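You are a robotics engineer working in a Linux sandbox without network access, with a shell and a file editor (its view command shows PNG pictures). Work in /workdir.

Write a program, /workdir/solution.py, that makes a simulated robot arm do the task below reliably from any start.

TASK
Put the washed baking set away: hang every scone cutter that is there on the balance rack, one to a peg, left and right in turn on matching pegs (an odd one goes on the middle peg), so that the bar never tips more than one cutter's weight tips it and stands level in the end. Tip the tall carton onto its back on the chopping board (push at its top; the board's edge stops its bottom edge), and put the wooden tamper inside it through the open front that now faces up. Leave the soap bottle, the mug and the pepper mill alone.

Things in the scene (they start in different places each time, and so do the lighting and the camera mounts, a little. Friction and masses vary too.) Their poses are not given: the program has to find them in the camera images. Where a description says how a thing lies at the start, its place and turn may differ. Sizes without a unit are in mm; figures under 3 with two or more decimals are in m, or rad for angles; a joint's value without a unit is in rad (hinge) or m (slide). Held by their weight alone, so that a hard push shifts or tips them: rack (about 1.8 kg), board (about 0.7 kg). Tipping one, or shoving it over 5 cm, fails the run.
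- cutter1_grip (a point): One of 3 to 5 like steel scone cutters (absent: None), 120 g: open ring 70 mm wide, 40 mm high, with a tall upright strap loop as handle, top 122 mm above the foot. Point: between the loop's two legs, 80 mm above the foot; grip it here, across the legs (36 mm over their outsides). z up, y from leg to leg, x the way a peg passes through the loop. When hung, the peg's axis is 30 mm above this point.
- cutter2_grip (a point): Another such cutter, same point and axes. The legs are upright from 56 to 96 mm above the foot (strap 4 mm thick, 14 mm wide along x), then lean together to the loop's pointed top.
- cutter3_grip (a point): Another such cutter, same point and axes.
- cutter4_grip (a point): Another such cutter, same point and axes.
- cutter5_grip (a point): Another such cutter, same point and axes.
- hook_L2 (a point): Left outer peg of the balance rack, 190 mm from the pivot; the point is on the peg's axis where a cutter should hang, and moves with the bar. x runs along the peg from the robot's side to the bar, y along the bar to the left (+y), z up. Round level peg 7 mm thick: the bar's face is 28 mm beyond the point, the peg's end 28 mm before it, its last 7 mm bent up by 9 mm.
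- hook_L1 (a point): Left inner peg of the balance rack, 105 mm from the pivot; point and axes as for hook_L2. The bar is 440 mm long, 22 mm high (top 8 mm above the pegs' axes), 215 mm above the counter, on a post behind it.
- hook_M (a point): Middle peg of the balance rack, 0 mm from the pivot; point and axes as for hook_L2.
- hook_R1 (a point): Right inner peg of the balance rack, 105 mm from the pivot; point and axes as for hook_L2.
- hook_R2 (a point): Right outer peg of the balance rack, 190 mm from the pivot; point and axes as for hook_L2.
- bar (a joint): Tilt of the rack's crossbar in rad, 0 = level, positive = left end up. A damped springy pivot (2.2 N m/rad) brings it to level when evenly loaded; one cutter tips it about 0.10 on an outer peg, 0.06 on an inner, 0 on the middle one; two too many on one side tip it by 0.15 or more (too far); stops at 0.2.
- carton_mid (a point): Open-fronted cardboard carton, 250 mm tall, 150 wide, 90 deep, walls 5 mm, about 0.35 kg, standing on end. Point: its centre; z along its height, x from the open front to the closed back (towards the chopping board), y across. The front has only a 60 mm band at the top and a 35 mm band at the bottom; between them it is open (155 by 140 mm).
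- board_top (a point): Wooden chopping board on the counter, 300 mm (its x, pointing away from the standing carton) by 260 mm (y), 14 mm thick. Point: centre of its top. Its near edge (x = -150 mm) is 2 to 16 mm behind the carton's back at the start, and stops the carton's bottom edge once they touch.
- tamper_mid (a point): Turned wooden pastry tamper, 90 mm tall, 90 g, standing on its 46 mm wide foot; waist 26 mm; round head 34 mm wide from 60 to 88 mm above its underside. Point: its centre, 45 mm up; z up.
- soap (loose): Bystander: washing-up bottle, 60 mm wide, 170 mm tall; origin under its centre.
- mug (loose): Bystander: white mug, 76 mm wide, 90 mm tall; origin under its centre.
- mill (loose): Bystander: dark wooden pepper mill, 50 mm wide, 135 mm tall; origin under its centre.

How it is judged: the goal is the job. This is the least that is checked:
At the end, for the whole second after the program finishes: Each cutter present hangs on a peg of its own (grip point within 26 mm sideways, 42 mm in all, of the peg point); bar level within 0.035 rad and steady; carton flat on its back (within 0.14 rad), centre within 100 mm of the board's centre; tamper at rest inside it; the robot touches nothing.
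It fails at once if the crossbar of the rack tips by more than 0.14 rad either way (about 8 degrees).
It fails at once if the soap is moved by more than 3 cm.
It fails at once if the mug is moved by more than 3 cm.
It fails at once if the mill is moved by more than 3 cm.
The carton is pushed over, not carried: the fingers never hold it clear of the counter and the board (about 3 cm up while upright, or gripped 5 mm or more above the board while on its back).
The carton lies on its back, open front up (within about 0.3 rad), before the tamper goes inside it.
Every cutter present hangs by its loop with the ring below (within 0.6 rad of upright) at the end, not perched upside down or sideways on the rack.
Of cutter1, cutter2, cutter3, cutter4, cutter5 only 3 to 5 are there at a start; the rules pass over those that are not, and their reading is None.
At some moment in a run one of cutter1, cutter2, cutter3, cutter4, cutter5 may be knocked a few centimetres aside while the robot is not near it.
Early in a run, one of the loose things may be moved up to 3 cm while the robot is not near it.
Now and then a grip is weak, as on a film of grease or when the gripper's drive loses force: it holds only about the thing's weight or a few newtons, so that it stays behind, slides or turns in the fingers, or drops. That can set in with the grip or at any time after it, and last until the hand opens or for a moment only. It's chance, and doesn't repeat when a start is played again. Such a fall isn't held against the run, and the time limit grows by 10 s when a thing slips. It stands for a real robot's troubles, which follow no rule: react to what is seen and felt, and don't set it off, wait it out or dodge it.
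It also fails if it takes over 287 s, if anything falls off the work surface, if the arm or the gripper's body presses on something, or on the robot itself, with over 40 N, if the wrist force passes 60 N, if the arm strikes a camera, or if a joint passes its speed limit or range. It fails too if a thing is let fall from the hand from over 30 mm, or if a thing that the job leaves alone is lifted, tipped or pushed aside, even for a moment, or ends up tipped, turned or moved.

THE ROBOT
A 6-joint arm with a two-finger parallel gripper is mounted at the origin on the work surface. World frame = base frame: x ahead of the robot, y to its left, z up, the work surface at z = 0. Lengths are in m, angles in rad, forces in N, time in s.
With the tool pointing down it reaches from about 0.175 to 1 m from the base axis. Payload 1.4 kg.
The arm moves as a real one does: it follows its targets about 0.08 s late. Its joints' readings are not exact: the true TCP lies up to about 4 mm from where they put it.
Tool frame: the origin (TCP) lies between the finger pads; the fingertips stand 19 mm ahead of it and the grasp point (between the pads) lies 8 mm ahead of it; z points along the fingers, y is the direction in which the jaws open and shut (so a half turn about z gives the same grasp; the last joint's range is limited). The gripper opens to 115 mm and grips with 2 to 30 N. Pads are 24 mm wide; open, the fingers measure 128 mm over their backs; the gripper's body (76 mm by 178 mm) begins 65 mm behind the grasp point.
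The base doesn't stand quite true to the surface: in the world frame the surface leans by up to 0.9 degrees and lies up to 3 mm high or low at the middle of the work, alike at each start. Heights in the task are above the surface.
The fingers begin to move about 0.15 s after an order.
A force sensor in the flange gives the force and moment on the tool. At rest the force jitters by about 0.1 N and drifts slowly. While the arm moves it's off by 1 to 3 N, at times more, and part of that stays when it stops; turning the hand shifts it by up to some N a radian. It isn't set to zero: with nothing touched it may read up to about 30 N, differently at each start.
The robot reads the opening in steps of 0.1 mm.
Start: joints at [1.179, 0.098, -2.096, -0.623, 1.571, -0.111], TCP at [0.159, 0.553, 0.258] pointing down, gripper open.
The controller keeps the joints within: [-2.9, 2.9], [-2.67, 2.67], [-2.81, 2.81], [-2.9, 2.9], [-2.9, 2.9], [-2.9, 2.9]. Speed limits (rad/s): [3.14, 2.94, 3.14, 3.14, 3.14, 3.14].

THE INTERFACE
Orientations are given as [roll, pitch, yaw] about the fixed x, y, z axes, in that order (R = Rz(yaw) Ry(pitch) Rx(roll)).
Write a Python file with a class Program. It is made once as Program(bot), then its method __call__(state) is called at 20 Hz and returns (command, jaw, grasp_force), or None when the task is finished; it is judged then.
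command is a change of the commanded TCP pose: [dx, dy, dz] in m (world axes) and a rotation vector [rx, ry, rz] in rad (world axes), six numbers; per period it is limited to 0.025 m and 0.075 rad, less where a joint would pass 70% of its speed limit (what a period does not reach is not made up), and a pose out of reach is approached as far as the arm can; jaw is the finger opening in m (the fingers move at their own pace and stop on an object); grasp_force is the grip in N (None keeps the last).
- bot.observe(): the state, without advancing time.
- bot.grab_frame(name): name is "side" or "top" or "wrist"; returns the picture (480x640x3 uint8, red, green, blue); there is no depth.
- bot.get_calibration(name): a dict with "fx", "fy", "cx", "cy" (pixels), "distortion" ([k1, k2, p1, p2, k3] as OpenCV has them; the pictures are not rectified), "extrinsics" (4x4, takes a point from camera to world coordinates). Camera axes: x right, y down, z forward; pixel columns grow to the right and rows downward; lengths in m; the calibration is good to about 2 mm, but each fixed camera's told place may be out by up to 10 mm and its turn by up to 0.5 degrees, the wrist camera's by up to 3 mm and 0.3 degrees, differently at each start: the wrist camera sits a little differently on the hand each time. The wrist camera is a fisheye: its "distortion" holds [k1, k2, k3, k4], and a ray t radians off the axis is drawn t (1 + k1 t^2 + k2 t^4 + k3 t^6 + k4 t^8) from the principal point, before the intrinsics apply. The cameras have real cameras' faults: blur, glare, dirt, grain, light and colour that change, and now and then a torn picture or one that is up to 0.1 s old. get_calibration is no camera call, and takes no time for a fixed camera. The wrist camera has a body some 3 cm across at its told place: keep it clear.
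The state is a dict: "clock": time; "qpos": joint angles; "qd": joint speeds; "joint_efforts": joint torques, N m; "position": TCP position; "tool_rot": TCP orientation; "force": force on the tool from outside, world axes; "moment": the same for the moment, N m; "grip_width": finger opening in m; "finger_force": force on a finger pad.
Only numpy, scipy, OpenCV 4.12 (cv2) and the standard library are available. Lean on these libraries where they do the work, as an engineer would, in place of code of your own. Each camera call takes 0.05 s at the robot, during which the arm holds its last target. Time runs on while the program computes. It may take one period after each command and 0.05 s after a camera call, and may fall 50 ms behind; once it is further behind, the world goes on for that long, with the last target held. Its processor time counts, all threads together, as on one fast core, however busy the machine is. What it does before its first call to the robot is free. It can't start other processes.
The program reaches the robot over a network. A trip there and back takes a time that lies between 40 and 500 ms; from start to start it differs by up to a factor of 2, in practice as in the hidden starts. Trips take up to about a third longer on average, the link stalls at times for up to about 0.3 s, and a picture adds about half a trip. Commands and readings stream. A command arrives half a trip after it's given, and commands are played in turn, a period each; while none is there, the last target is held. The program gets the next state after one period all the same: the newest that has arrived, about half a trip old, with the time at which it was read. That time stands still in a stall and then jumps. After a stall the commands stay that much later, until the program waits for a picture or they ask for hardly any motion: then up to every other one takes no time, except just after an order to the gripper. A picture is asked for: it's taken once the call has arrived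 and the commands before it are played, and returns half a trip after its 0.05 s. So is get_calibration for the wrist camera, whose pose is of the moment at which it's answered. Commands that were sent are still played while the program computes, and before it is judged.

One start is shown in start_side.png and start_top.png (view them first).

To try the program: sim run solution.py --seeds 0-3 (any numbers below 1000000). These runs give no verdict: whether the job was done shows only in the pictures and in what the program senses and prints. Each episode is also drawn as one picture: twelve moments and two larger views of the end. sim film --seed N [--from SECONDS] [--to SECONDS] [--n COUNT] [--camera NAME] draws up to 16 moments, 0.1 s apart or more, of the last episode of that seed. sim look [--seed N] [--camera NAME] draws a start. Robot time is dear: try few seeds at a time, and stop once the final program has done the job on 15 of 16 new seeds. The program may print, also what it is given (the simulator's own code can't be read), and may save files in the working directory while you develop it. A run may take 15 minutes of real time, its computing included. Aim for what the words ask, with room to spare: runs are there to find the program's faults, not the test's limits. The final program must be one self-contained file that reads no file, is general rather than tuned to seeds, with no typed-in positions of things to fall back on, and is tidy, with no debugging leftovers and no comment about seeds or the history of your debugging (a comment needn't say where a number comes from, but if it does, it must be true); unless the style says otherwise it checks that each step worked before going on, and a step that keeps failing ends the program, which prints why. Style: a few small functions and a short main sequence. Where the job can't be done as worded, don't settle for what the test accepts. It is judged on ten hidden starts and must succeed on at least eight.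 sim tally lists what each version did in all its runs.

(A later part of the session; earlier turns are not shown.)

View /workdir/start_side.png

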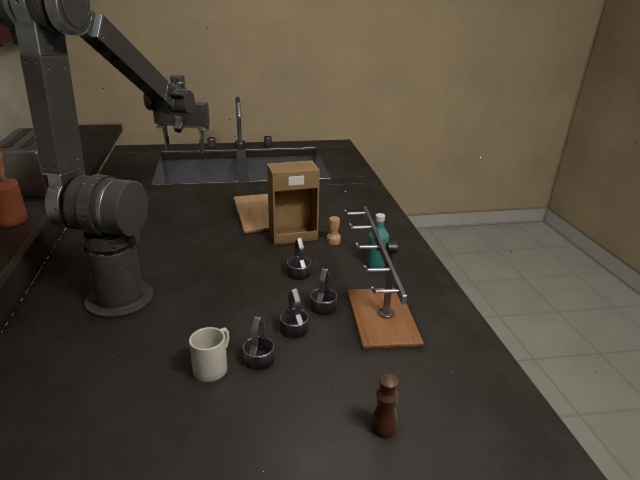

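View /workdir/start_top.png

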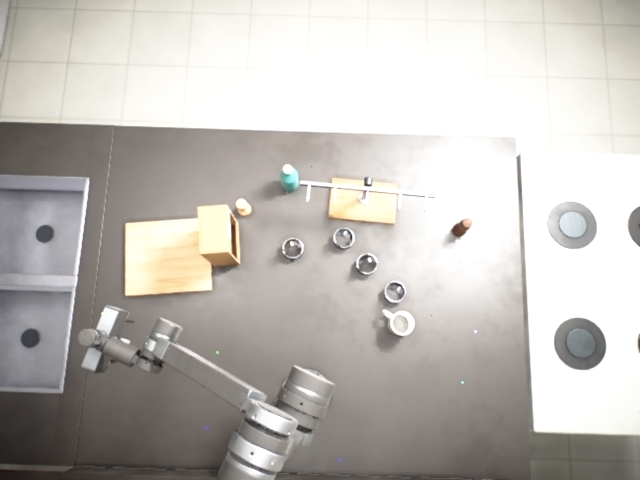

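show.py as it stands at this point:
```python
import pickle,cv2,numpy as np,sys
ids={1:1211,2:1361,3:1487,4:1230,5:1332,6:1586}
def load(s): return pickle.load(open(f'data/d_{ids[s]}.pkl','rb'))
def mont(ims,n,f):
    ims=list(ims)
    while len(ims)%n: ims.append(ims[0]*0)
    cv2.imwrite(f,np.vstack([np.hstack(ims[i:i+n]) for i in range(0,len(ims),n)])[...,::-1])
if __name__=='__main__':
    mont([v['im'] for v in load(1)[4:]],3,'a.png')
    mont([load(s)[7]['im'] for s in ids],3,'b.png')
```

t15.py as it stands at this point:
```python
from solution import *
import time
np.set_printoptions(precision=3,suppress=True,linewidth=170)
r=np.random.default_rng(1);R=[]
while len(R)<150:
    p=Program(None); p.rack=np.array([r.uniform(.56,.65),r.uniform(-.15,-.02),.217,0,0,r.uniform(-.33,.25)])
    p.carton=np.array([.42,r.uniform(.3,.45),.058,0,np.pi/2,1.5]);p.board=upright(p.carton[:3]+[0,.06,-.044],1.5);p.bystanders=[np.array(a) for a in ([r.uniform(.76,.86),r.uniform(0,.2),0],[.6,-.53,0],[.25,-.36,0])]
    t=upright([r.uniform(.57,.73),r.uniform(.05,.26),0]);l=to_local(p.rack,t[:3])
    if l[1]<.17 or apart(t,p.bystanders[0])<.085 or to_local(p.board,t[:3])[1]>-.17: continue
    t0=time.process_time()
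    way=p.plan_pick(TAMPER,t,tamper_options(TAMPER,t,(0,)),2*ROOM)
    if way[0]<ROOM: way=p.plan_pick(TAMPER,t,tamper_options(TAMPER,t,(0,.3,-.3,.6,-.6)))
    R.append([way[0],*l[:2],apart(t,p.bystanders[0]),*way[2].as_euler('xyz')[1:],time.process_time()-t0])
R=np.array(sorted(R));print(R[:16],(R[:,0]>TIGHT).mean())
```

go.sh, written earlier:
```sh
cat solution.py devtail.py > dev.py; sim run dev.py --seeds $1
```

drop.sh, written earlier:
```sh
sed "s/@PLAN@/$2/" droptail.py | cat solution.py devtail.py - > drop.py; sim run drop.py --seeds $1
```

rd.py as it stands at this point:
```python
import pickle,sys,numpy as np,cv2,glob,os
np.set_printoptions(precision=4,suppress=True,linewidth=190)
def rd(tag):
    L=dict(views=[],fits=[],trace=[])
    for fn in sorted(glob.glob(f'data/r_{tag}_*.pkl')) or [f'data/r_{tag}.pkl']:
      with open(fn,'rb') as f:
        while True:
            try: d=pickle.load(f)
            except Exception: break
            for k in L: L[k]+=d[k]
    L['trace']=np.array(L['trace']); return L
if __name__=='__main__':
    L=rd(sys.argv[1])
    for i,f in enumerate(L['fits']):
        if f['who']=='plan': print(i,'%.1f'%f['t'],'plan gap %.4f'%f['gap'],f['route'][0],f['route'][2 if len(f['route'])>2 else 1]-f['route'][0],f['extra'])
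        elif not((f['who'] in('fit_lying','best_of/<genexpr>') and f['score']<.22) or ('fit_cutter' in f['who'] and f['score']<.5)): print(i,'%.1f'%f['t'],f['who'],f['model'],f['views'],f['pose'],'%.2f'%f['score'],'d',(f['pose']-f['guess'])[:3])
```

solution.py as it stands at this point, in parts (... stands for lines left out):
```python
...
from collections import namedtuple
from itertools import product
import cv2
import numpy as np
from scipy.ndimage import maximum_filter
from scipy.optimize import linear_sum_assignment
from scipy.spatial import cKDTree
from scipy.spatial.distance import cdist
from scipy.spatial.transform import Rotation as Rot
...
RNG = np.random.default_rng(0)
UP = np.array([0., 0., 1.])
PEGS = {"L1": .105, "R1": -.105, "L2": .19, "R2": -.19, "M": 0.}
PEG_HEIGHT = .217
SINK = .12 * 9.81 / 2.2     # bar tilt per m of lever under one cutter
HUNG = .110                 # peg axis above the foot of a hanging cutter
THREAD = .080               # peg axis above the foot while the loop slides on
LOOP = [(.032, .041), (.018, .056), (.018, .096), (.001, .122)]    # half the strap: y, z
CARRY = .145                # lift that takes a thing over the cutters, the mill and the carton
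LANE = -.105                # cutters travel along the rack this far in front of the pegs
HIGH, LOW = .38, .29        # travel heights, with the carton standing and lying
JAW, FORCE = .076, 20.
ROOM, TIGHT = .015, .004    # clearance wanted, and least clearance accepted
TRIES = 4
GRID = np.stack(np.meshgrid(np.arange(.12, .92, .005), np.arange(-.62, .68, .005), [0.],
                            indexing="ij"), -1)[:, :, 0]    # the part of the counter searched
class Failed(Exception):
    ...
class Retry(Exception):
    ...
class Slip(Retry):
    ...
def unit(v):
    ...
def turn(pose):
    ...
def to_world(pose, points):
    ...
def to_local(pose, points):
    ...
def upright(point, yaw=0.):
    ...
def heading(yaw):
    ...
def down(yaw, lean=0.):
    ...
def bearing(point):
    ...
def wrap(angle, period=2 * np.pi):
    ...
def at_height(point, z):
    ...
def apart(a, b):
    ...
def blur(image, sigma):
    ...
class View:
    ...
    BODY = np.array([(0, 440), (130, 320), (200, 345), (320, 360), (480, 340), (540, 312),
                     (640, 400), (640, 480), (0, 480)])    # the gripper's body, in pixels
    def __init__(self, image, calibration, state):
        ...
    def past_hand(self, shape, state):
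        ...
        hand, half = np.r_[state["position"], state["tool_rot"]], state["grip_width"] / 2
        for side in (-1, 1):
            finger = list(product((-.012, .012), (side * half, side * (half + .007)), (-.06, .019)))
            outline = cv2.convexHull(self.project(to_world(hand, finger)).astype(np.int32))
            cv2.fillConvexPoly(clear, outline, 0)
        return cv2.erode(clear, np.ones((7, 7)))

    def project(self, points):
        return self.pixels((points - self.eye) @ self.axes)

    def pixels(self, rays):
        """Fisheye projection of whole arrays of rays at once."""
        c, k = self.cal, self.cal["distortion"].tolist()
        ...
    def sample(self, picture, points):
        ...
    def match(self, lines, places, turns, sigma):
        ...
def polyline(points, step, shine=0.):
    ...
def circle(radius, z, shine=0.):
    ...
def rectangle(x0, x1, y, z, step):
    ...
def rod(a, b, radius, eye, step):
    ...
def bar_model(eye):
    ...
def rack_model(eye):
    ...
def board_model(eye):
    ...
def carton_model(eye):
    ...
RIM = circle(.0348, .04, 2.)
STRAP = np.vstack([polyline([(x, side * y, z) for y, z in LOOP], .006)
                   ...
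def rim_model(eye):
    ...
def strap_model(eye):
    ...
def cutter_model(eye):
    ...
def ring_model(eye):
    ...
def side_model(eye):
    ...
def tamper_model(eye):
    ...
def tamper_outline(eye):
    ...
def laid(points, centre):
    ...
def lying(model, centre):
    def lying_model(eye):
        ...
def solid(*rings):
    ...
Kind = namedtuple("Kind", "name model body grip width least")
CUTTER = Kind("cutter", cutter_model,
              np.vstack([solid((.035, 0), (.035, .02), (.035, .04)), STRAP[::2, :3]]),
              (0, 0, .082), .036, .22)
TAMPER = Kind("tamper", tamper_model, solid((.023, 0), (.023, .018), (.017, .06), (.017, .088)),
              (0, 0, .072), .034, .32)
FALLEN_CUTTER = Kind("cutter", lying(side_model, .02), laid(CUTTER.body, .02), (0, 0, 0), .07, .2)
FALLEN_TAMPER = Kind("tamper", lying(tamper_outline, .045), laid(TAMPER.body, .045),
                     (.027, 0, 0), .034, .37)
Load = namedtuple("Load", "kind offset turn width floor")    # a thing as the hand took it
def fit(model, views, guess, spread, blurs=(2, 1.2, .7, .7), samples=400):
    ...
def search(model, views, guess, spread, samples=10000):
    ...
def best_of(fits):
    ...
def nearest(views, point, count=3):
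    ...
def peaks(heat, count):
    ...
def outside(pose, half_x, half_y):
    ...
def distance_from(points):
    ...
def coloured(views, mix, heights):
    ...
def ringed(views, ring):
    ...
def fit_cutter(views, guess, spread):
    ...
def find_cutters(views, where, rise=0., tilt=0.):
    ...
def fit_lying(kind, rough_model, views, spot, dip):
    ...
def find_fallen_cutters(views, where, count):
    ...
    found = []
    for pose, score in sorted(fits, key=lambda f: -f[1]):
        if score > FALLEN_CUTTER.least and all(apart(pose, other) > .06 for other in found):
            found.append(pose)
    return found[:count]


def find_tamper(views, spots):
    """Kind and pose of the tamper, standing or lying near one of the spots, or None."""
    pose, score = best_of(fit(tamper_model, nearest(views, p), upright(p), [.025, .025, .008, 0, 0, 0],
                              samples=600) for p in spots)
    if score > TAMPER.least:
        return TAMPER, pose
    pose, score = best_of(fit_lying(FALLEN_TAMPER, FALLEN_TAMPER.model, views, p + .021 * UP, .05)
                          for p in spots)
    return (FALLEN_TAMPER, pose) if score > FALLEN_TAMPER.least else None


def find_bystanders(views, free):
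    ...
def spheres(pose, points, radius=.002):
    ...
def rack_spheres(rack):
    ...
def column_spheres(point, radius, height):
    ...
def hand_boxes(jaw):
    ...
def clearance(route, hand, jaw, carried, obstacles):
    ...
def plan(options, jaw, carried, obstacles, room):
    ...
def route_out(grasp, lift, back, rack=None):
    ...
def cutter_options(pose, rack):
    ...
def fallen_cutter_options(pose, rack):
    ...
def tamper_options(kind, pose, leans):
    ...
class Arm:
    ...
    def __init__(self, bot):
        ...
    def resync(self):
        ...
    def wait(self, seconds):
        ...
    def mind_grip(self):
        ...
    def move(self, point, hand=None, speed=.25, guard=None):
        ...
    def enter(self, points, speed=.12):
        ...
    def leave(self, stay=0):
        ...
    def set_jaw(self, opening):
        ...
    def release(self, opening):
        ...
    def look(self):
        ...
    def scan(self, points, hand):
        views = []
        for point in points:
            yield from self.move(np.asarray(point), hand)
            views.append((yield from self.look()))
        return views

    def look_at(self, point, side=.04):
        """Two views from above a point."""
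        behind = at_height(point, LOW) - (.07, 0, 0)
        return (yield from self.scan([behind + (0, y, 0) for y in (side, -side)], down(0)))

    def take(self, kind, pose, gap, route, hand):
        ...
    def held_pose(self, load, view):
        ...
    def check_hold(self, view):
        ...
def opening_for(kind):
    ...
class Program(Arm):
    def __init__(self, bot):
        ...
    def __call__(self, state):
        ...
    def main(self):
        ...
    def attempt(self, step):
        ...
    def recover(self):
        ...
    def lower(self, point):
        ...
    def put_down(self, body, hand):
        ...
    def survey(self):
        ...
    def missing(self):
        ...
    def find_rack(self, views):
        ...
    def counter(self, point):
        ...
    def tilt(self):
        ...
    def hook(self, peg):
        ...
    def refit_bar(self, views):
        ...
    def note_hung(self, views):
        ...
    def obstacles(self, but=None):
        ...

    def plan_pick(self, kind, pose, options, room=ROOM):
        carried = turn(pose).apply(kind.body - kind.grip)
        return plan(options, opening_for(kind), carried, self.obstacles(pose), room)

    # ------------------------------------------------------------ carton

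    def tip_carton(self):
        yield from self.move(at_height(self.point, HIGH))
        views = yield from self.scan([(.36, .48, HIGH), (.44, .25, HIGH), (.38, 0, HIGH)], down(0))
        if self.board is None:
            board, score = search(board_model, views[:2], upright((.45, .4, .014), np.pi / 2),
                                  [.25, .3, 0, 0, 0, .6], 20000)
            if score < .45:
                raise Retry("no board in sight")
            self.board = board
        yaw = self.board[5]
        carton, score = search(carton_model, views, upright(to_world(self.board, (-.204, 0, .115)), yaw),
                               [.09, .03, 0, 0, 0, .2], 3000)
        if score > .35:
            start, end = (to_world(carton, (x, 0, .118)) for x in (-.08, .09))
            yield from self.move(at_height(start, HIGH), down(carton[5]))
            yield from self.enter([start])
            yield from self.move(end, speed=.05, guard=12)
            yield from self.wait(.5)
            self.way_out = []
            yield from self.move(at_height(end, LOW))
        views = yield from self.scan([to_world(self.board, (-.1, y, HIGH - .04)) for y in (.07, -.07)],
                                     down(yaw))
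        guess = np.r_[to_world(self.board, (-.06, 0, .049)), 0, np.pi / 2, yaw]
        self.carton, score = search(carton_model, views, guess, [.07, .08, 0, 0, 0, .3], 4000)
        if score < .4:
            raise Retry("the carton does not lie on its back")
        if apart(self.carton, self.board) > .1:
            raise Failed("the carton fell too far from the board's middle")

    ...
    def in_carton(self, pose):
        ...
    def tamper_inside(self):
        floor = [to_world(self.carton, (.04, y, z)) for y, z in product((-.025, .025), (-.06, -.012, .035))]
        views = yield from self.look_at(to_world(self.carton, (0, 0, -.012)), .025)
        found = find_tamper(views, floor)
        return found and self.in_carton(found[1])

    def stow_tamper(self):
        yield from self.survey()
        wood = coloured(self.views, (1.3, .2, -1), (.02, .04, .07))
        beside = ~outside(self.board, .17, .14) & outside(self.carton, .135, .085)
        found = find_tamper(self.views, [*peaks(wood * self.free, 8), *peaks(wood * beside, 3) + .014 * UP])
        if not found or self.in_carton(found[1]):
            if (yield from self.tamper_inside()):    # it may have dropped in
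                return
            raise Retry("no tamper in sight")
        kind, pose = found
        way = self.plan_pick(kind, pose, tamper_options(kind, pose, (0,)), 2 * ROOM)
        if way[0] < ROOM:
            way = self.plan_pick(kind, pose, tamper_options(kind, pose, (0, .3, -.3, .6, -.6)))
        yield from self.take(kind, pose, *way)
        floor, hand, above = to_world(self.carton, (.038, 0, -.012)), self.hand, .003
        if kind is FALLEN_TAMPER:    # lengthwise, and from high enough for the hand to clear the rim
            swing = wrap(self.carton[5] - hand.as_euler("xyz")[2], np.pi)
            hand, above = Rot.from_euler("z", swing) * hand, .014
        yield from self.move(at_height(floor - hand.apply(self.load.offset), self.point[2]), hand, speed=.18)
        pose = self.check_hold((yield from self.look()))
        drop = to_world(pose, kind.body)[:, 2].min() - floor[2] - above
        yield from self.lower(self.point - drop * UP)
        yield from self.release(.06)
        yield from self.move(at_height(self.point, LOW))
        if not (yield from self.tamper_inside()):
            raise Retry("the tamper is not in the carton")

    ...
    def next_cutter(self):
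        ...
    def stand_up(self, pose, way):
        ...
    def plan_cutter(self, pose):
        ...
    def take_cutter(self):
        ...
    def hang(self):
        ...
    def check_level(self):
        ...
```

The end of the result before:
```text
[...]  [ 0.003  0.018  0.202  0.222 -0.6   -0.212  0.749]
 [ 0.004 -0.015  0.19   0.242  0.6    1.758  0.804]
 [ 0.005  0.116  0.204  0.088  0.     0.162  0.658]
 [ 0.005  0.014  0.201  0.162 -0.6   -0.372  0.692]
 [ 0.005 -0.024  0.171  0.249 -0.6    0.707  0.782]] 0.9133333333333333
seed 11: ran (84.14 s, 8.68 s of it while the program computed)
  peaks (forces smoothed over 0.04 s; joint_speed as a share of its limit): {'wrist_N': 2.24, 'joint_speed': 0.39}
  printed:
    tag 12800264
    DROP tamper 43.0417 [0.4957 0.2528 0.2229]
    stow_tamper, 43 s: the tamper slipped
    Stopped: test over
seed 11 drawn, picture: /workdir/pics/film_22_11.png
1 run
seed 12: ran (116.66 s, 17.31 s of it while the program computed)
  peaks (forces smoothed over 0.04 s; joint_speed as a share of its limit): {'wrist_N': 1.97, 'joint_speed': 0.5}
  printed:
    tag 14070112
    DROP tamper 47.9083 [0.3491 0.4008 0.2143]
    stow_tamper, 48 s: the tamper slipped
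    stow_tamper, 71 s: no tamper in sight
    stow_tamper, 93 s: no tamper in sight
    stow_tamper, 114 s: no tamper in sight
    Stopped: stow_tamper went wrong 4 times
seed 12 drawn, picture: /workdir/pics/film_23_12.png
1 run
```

```bash
cd /workdir; for t in 12800264 14070112; do echo == $t; python3 - $t <<'EOF'
from rd import *
L=rd(sys.argv[1])
for i,f in enumerate(L['fits']):
    if f['who']=='plan': print(i,'%.1f'%f['t'],'plan',f['gap'],f['route'][2]-f['route'][0],f['extra'])
    elif 'cutter' not in f['who'] and f['t']<90 and i>9 and (f['score']>.29 or f['who'] not in('fit_lying','best_of/<genexpr>')): print(i,'%.1f'%f['t'],f['who'],f['model'],f['views'],f['pose'],'%.2f'%f['score'])
EOF
done | awk '!s[$2 $3 substr($NF,1,3)]++' | cut -c1-160;  python3 -c "
from rd import *
from show import mont
B=rd(12800264)['views'];C=rd(14070112)['views']
mont([cv2.resize(v['im'][:380,100:560],None,fx=1.5,fy=1.5) for v in (B[-4],B[-3],B[-1],C[12],C[13],C[-1])],3,'a.png')"
```

View /workdir/a.png

```text
== 12800264
10 29.9 bystanders  [] [ 0.795  0.08   0.585 -0.52   0.175 -0.46 ] 0.00
16 29.9 best_of/<genexpr> tamper_model [7, 6, 5] [ 0.6311  0.1174 -0.0024  0.      0.      0.    ] 0.69
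27 29.9 plan 0.028599796814260867 [0.   0.   0.05] [3.1416 0.     1.3839]
28 38.0 take tamper_model [12] [ 0.6324  0.115  -0.0005  0.      0.      0.    ] 0.73
29 40.8 check_hold/held_pose tamper_model [13] [0.631  0.1144 0.047  0.     0.     0.    ] 0.27
31 57.5 note_hung/refit_bar bar_model [18, 16, 17, 20] [ 0.6099 -0.1628  0.2172 -0.0173  0.     -0.2342] 0.51
32 57.5 bystanders  [] [ 0.795  0.08   0.585 -0.52   0.175 -0.46 ] 0.00
51 57.5 fit_lying lying_model [14, 15, 16] [ 0.4936  0.3055  0.0257  0.4639 -0.0544 -3.3458] 0.31
57 57.5 fit_lying lying_model [14, 15, 16] [ 0.4934  0.3069  0.024  -0.4269  0.1862 -0.1579] 0.50
58 57.5 fit_lying lying_model [14, 15, 16] [ 0.4939  0.3061  0.0273  0.      0.0937 -0.1877] 0.40
226 57.5 plan 0.021701114195077198 [0.   0.   0.05] [ 3.1416  0.     -0.1579]
227 67.5 take lying_model [21] [ 0.4913  0.3083  0.0245 -0.4269  0.1862 -0.1579] 0.54
228 70.2 check_hold/held_pose lying_model [22] [ 0.4868  0.2992  0.0678 -0.4269  0.1862 -0.1579] 0.16
229 70.2 check_hold/held_pose lying_model [22] [ 0.4809  0.2979  0.0568 -0.4269  0.2936 -0.1579] 0.20
230 73.9 check_hold/held_pose lying_model [23] [ 0.3615  0.3919  0.1653 -0.4269  0.1862 -1.6793] 0.12
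256 81.7 fit_lying lying_model [25, 24] [ 0.3597  0.3887  0.0339  0.      0.0167 -1.6906] 0.48
257 81.7 fit_lying lying_model [25, 24] [ 0.36    0.388   0.0407 -0.1417 -0.0184 -1.7151] 0.62
260 81.7 fit_lying lying_model [25, 24] [ 0.3544  0.3884  0.0404  0.      0.083  -1.5649] 0.30
261 81.7 fit_lying lying_model [25, 24] [ 0.3591  0.3881  0.038   0.3906  0.0505 -1.6984] 0.56
== 14070112
10 30.4 bystanders  [] [ 0.765  0.185  0.58  -0.495  0.24  -0.31 ] 0.00
18 30.4 best_of/<genexpr> tamper_model [5, 6, 7] [ 0.6035  0.2135 -0.0003  0.      0.      0.    ] 0.50
29 30.4 plan -0.004792636935212109 [0.   0.   0.05] [-3.1416  0.      1.2401]
30 30.4 plan 0.015 [-0.0111  0.0994  0.03  ] [ 3.1416 -0.3    -1.4599]
31 39.2 take tamper_model [12] [0.603  0.2122 0.0004 0.     0.     0.    ] 0.77
32 43.0 check_hold/held_pose tamper_model [13] [0.6049 0.2115 0.0324 0.     0.     0.    ] 0.32
34 47.6 check_hold/held_pose tamper_model [14] [0.3501 0.3954 0.1457 0.     0.     0.    ] 0.24
36 63.1 note_hung/refit_bar bar_model [17, 18, 16, 19] [ 0.5673 -0.0341  0.2187 -0.0065  0.      0.1811] 0.63
37 63.1 bystanders  [] [ 0.765  0.185  0.58  -0.495  0.24  -0.31 ] 0.00
289 71.2 fit_lying lying_model [23, 22] [ 0.3074  0.3384  0.0399 -0.5075 -0.0729 -2.2427] 0.32
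334 83.4 note_hung/refit_bar bar_model [26, 27, 25, 28] [ 0.5673 -0.0339  0.2186 -0.0076  0.      0.1807] 0.64
335 83.4 bystanders  [] [ 0.765  0.185  0.58  -0.495  0.24  -0.31 ] 0.00
431 83.4 fit_lying lying_model [24, 25, 26] [ 0.4786  0.3496  0.0151 -0.1206 -0.02    1.3872] 0.30
509 83.4 fit_lying lying_model [24, 25, 26] [ 0.4794  0.3508  0.0178  0.0499 -0.0036  1.3622] 0.29
```

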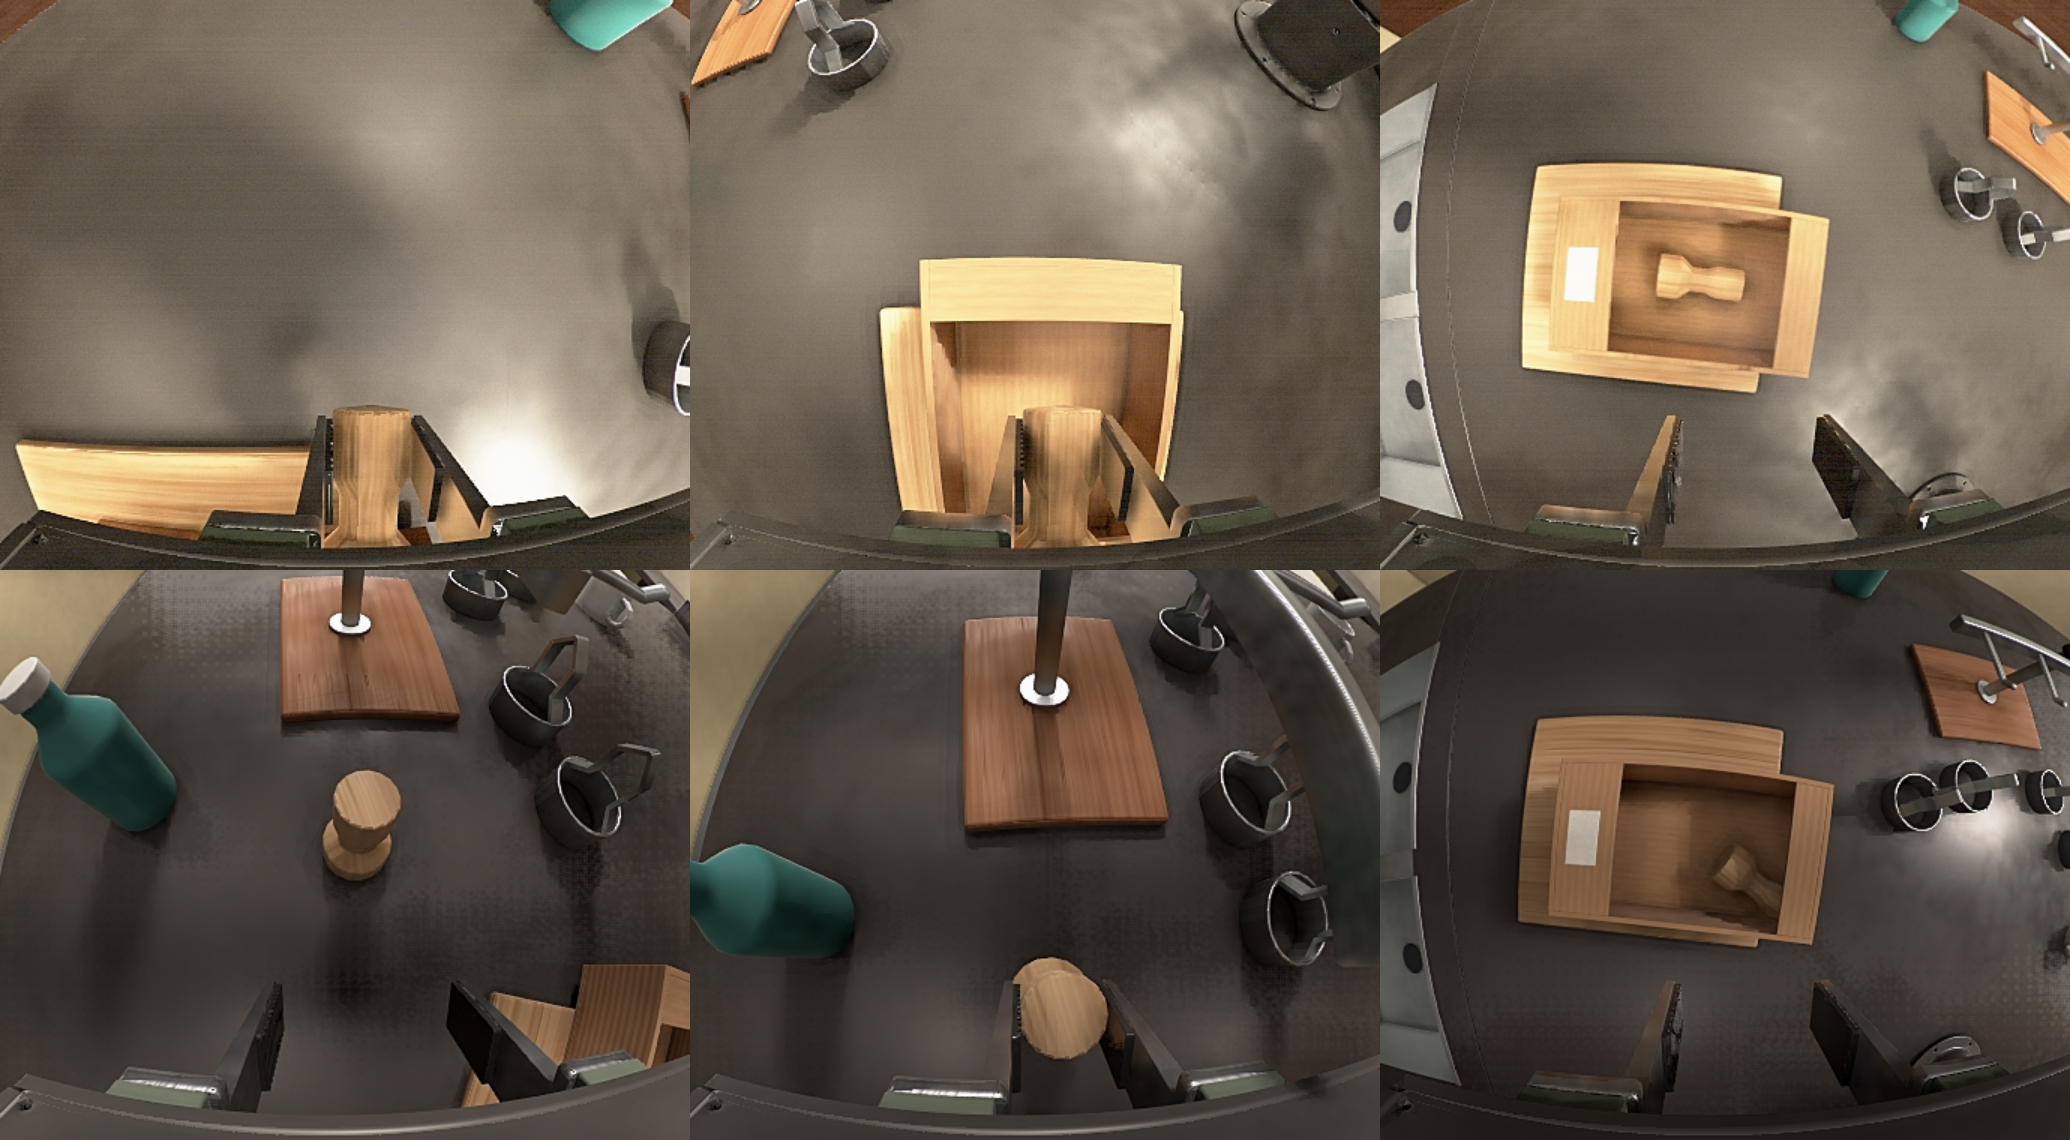

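```bash
cd /workdir; python3 - <<'EOF'
s=open('solution.py').read()
def rep(a,b):
    global s
    assert s.count(a)==1,(s.count(a),a)
    s=s.replace(a,b)
rep('''    def project(self, points):''','''    def discount(self, earlier):
        """Keep only the edges that are new since an earlier view from the same place."""
        self.fields = {0: self.fields[0] - earlier.fields[0]}

    def project(self, points):''')
rep('''        views = yield from self.scan([to_world(self.board, (-.1, y, HIGH - .04)) for y in (.07, -.07)],
                                     down(yaw))
''','''        self.empty = yield from self.look_into_carton()
''')
rep("search(carton_model, views, guess, [.07, .08, 0, 0, 0, .3], 4000)","search(carton_model, self.empty, guess, [.07, .08, 0, 0, 0, .3], 4000)")
rep('''    def tip_carton(self):''','''    def look_into_carton(self):
        return (yield from self.look_at(to_world(self.board, (-.07, 0, 0))))

    def tip_carton(self):''')
rep('''        views = yield from self.look_at(to_world(self.carton, (0, 0, -.012)), .025)
        found = find_tamper(views, floor)
''','''        views = yield from self.look_into_carton()
        for view, earlier in zip(views, self.empty):
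            view.discount(earlier)
        found = find_tamper(views, floor, .6)
''')
rep("def find_tamper(views, spots):","def find_tamper(views, spots, share=1.):")
rep("score > TAMPER.least:","score > share * TAMPER.least:")
rep("score > FALLEN_TAMPER.least else","score > share * FALLEN_TAMPER.least else")
rep('''"""Kind and pose of the tamper, standing or lying near one of the spots, or None."""''','''"""Kind and pose of the tamper near one of the spots, or None; share of it must show."""''')
rep("def look_at(self, point, side=.04):","def look_at(self, point):")
rep("for y in (side, -side)]","for y in (.04, -.04)]")
rep("(0, .3, -.3, .6, -.6)","(0, .3, -.3, .6, -.6, -.85)")
open('solution.py','w').write(s)
EOF
sed -i 's/.6,-.6)/.6,-.6,-.85)/' t15.py; OMP_NUM_THREADS=1 python3 t15.py | tail -16 | cut -c1-70;  bash drop.sh 12 "{1:6.0}" True; bash go.sh 20-23
```

```text
[[-0.004  0.027  0.175  0.146 -0.6    0.376  0.772]
 [ 0.     0.003  0.187  0.237  0.85   1.996  1.041]
 [ 0.001  0.054  0.181  0.102  0.85   1.091  0.849]
 [ 0.005  0.116  0.204  0.088  0.     0.162  0.755]
 [ 0.007  0.051  0.184  0.17   0.85   0.788  0.761]
 [ 0.009  0.004  0.174  0.162  0.85   1.889  0.785]
 [ 0.01   0.004  0.174  0.234  0.85   1.93   1.021]
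 [ 0.011  0.018  0.202  0.222  0.85   1.888  0.95 ]
 [ 0.012  0.025  0.211  0.216  0.85   1.907  0.932]
 [ 0.013  0.034  0.213  0.142  0.85   1.11   0.861]
 [ 0.014 -0.024  0.171  0.249  0.85   1.607  0.952]
 [ 0.014 -0.008  0.179  0.277  0.85   1.722  0.9  ]
 [ 0.015 -0.074  0.236  0.158 -0.3    0.2    0.32 ]
 [ 0.015 -0.073  0.219  0.208 -0.3    0.191  0.269]
 [ 0.015 -0.073  0.208  0.228 -0.3    0.21   0.295]
 [ 0.015 -0.064  0.243  0.272 -0.3    0.016  0.309]] 0.98
seed 12: ran (75.31 s, 8.71 s of it while the program computed)
  peaks (forces smoothed over 0.04 s; joint_speed as a share of its limit): {'wrist_N': 2.01, 'joint_speed': 0.5}
  printed:
    tag 14070112
    DROP tamper 48.3083 [0.3503 0.4004 0.2085]
    stow_tamper, 49 s: the tamper slipped
    Stopped: test over
seed 12 drawn, picture: /workdir/pics/film_24_12.png
1 run
seed 20: ran (149.52 s, 7.33 s of it while the program computed)
  peaks (forces smoothed over 0.04 s; joint_speed as a share of its limit): {'wrist_N': 2.9, 'joint_speed': 0.4}
  printed:
    tag 15570015
    Done: carton tipped, tamper inside, cutters on L1 R1 L2 R2
seed 21: ran (228.39 s, 9.97 s of it while the program computed)
  peaks (forces smoothed over 0.04 s; joint_speed as a share of its limit): {'wrist_N': 2.88, 'joint_speed': 0.4}
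  printed:
    tag 15490018
    stow_tamper, 42 s: the tamper slid 31 mm
    stow_tamper, 71 s: the tamper slid 23 mm
    Done: carton tipped, tamper inside, cutters on L1 R1 L2 R2 M
seed 22: ran (122.27 s, 9.03 s of it while the program computed)
  peaks (forces smoothed over 0.04 s; joint_speed as a share of its limit): {'wrist_N': 2.11, 'joint_speed': 0.39}
  printed:
    tag 12500324
    stow_tamper, 43 s: the tamper slid 43 mm
    stow_tamper, 69 s: the tamper slid 45 mm
    stow_tamper, 95 s: the tamper slid 46 mm
    stow_tamper, 121 s: the tamper slid 44 mm
    Stopped: stow_tamper went wrong 4 times
seed 23: ran (245.67 s, 17.38 s of it while the program computed)
  peaks (forces smoothed over 0.04 s; joint_speed as a share of its limit): {'wrist_N': 2.83, 'joint_speed': 0.7}
  printed:
    tag 14540173
    stow_tamper, 40 s: poor grip on the tamper: 33 mm, 3 N
    stow_tamper, 63 s: poor grip on the tamper: 33 mm, 7 N
    next_cutter, 166 s: the cutter slid 10 mm
    next_cutter, 199 s: the arm is not where it was sent
    next_cutter, 208 s: the arm is not where it was sent
    Stopped: no room to take the cutter
seed 20 drawn, picture: /workdir/pics/film_28_20.png
seed 21 drawn, picture: /workdir/pics/film_28_21.png
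seed 22 drawn, picture: /workdir/pics/film_28_22.png
seed 23 drawn, picture: /workdir/pics/film_28_23.png
4 run
```

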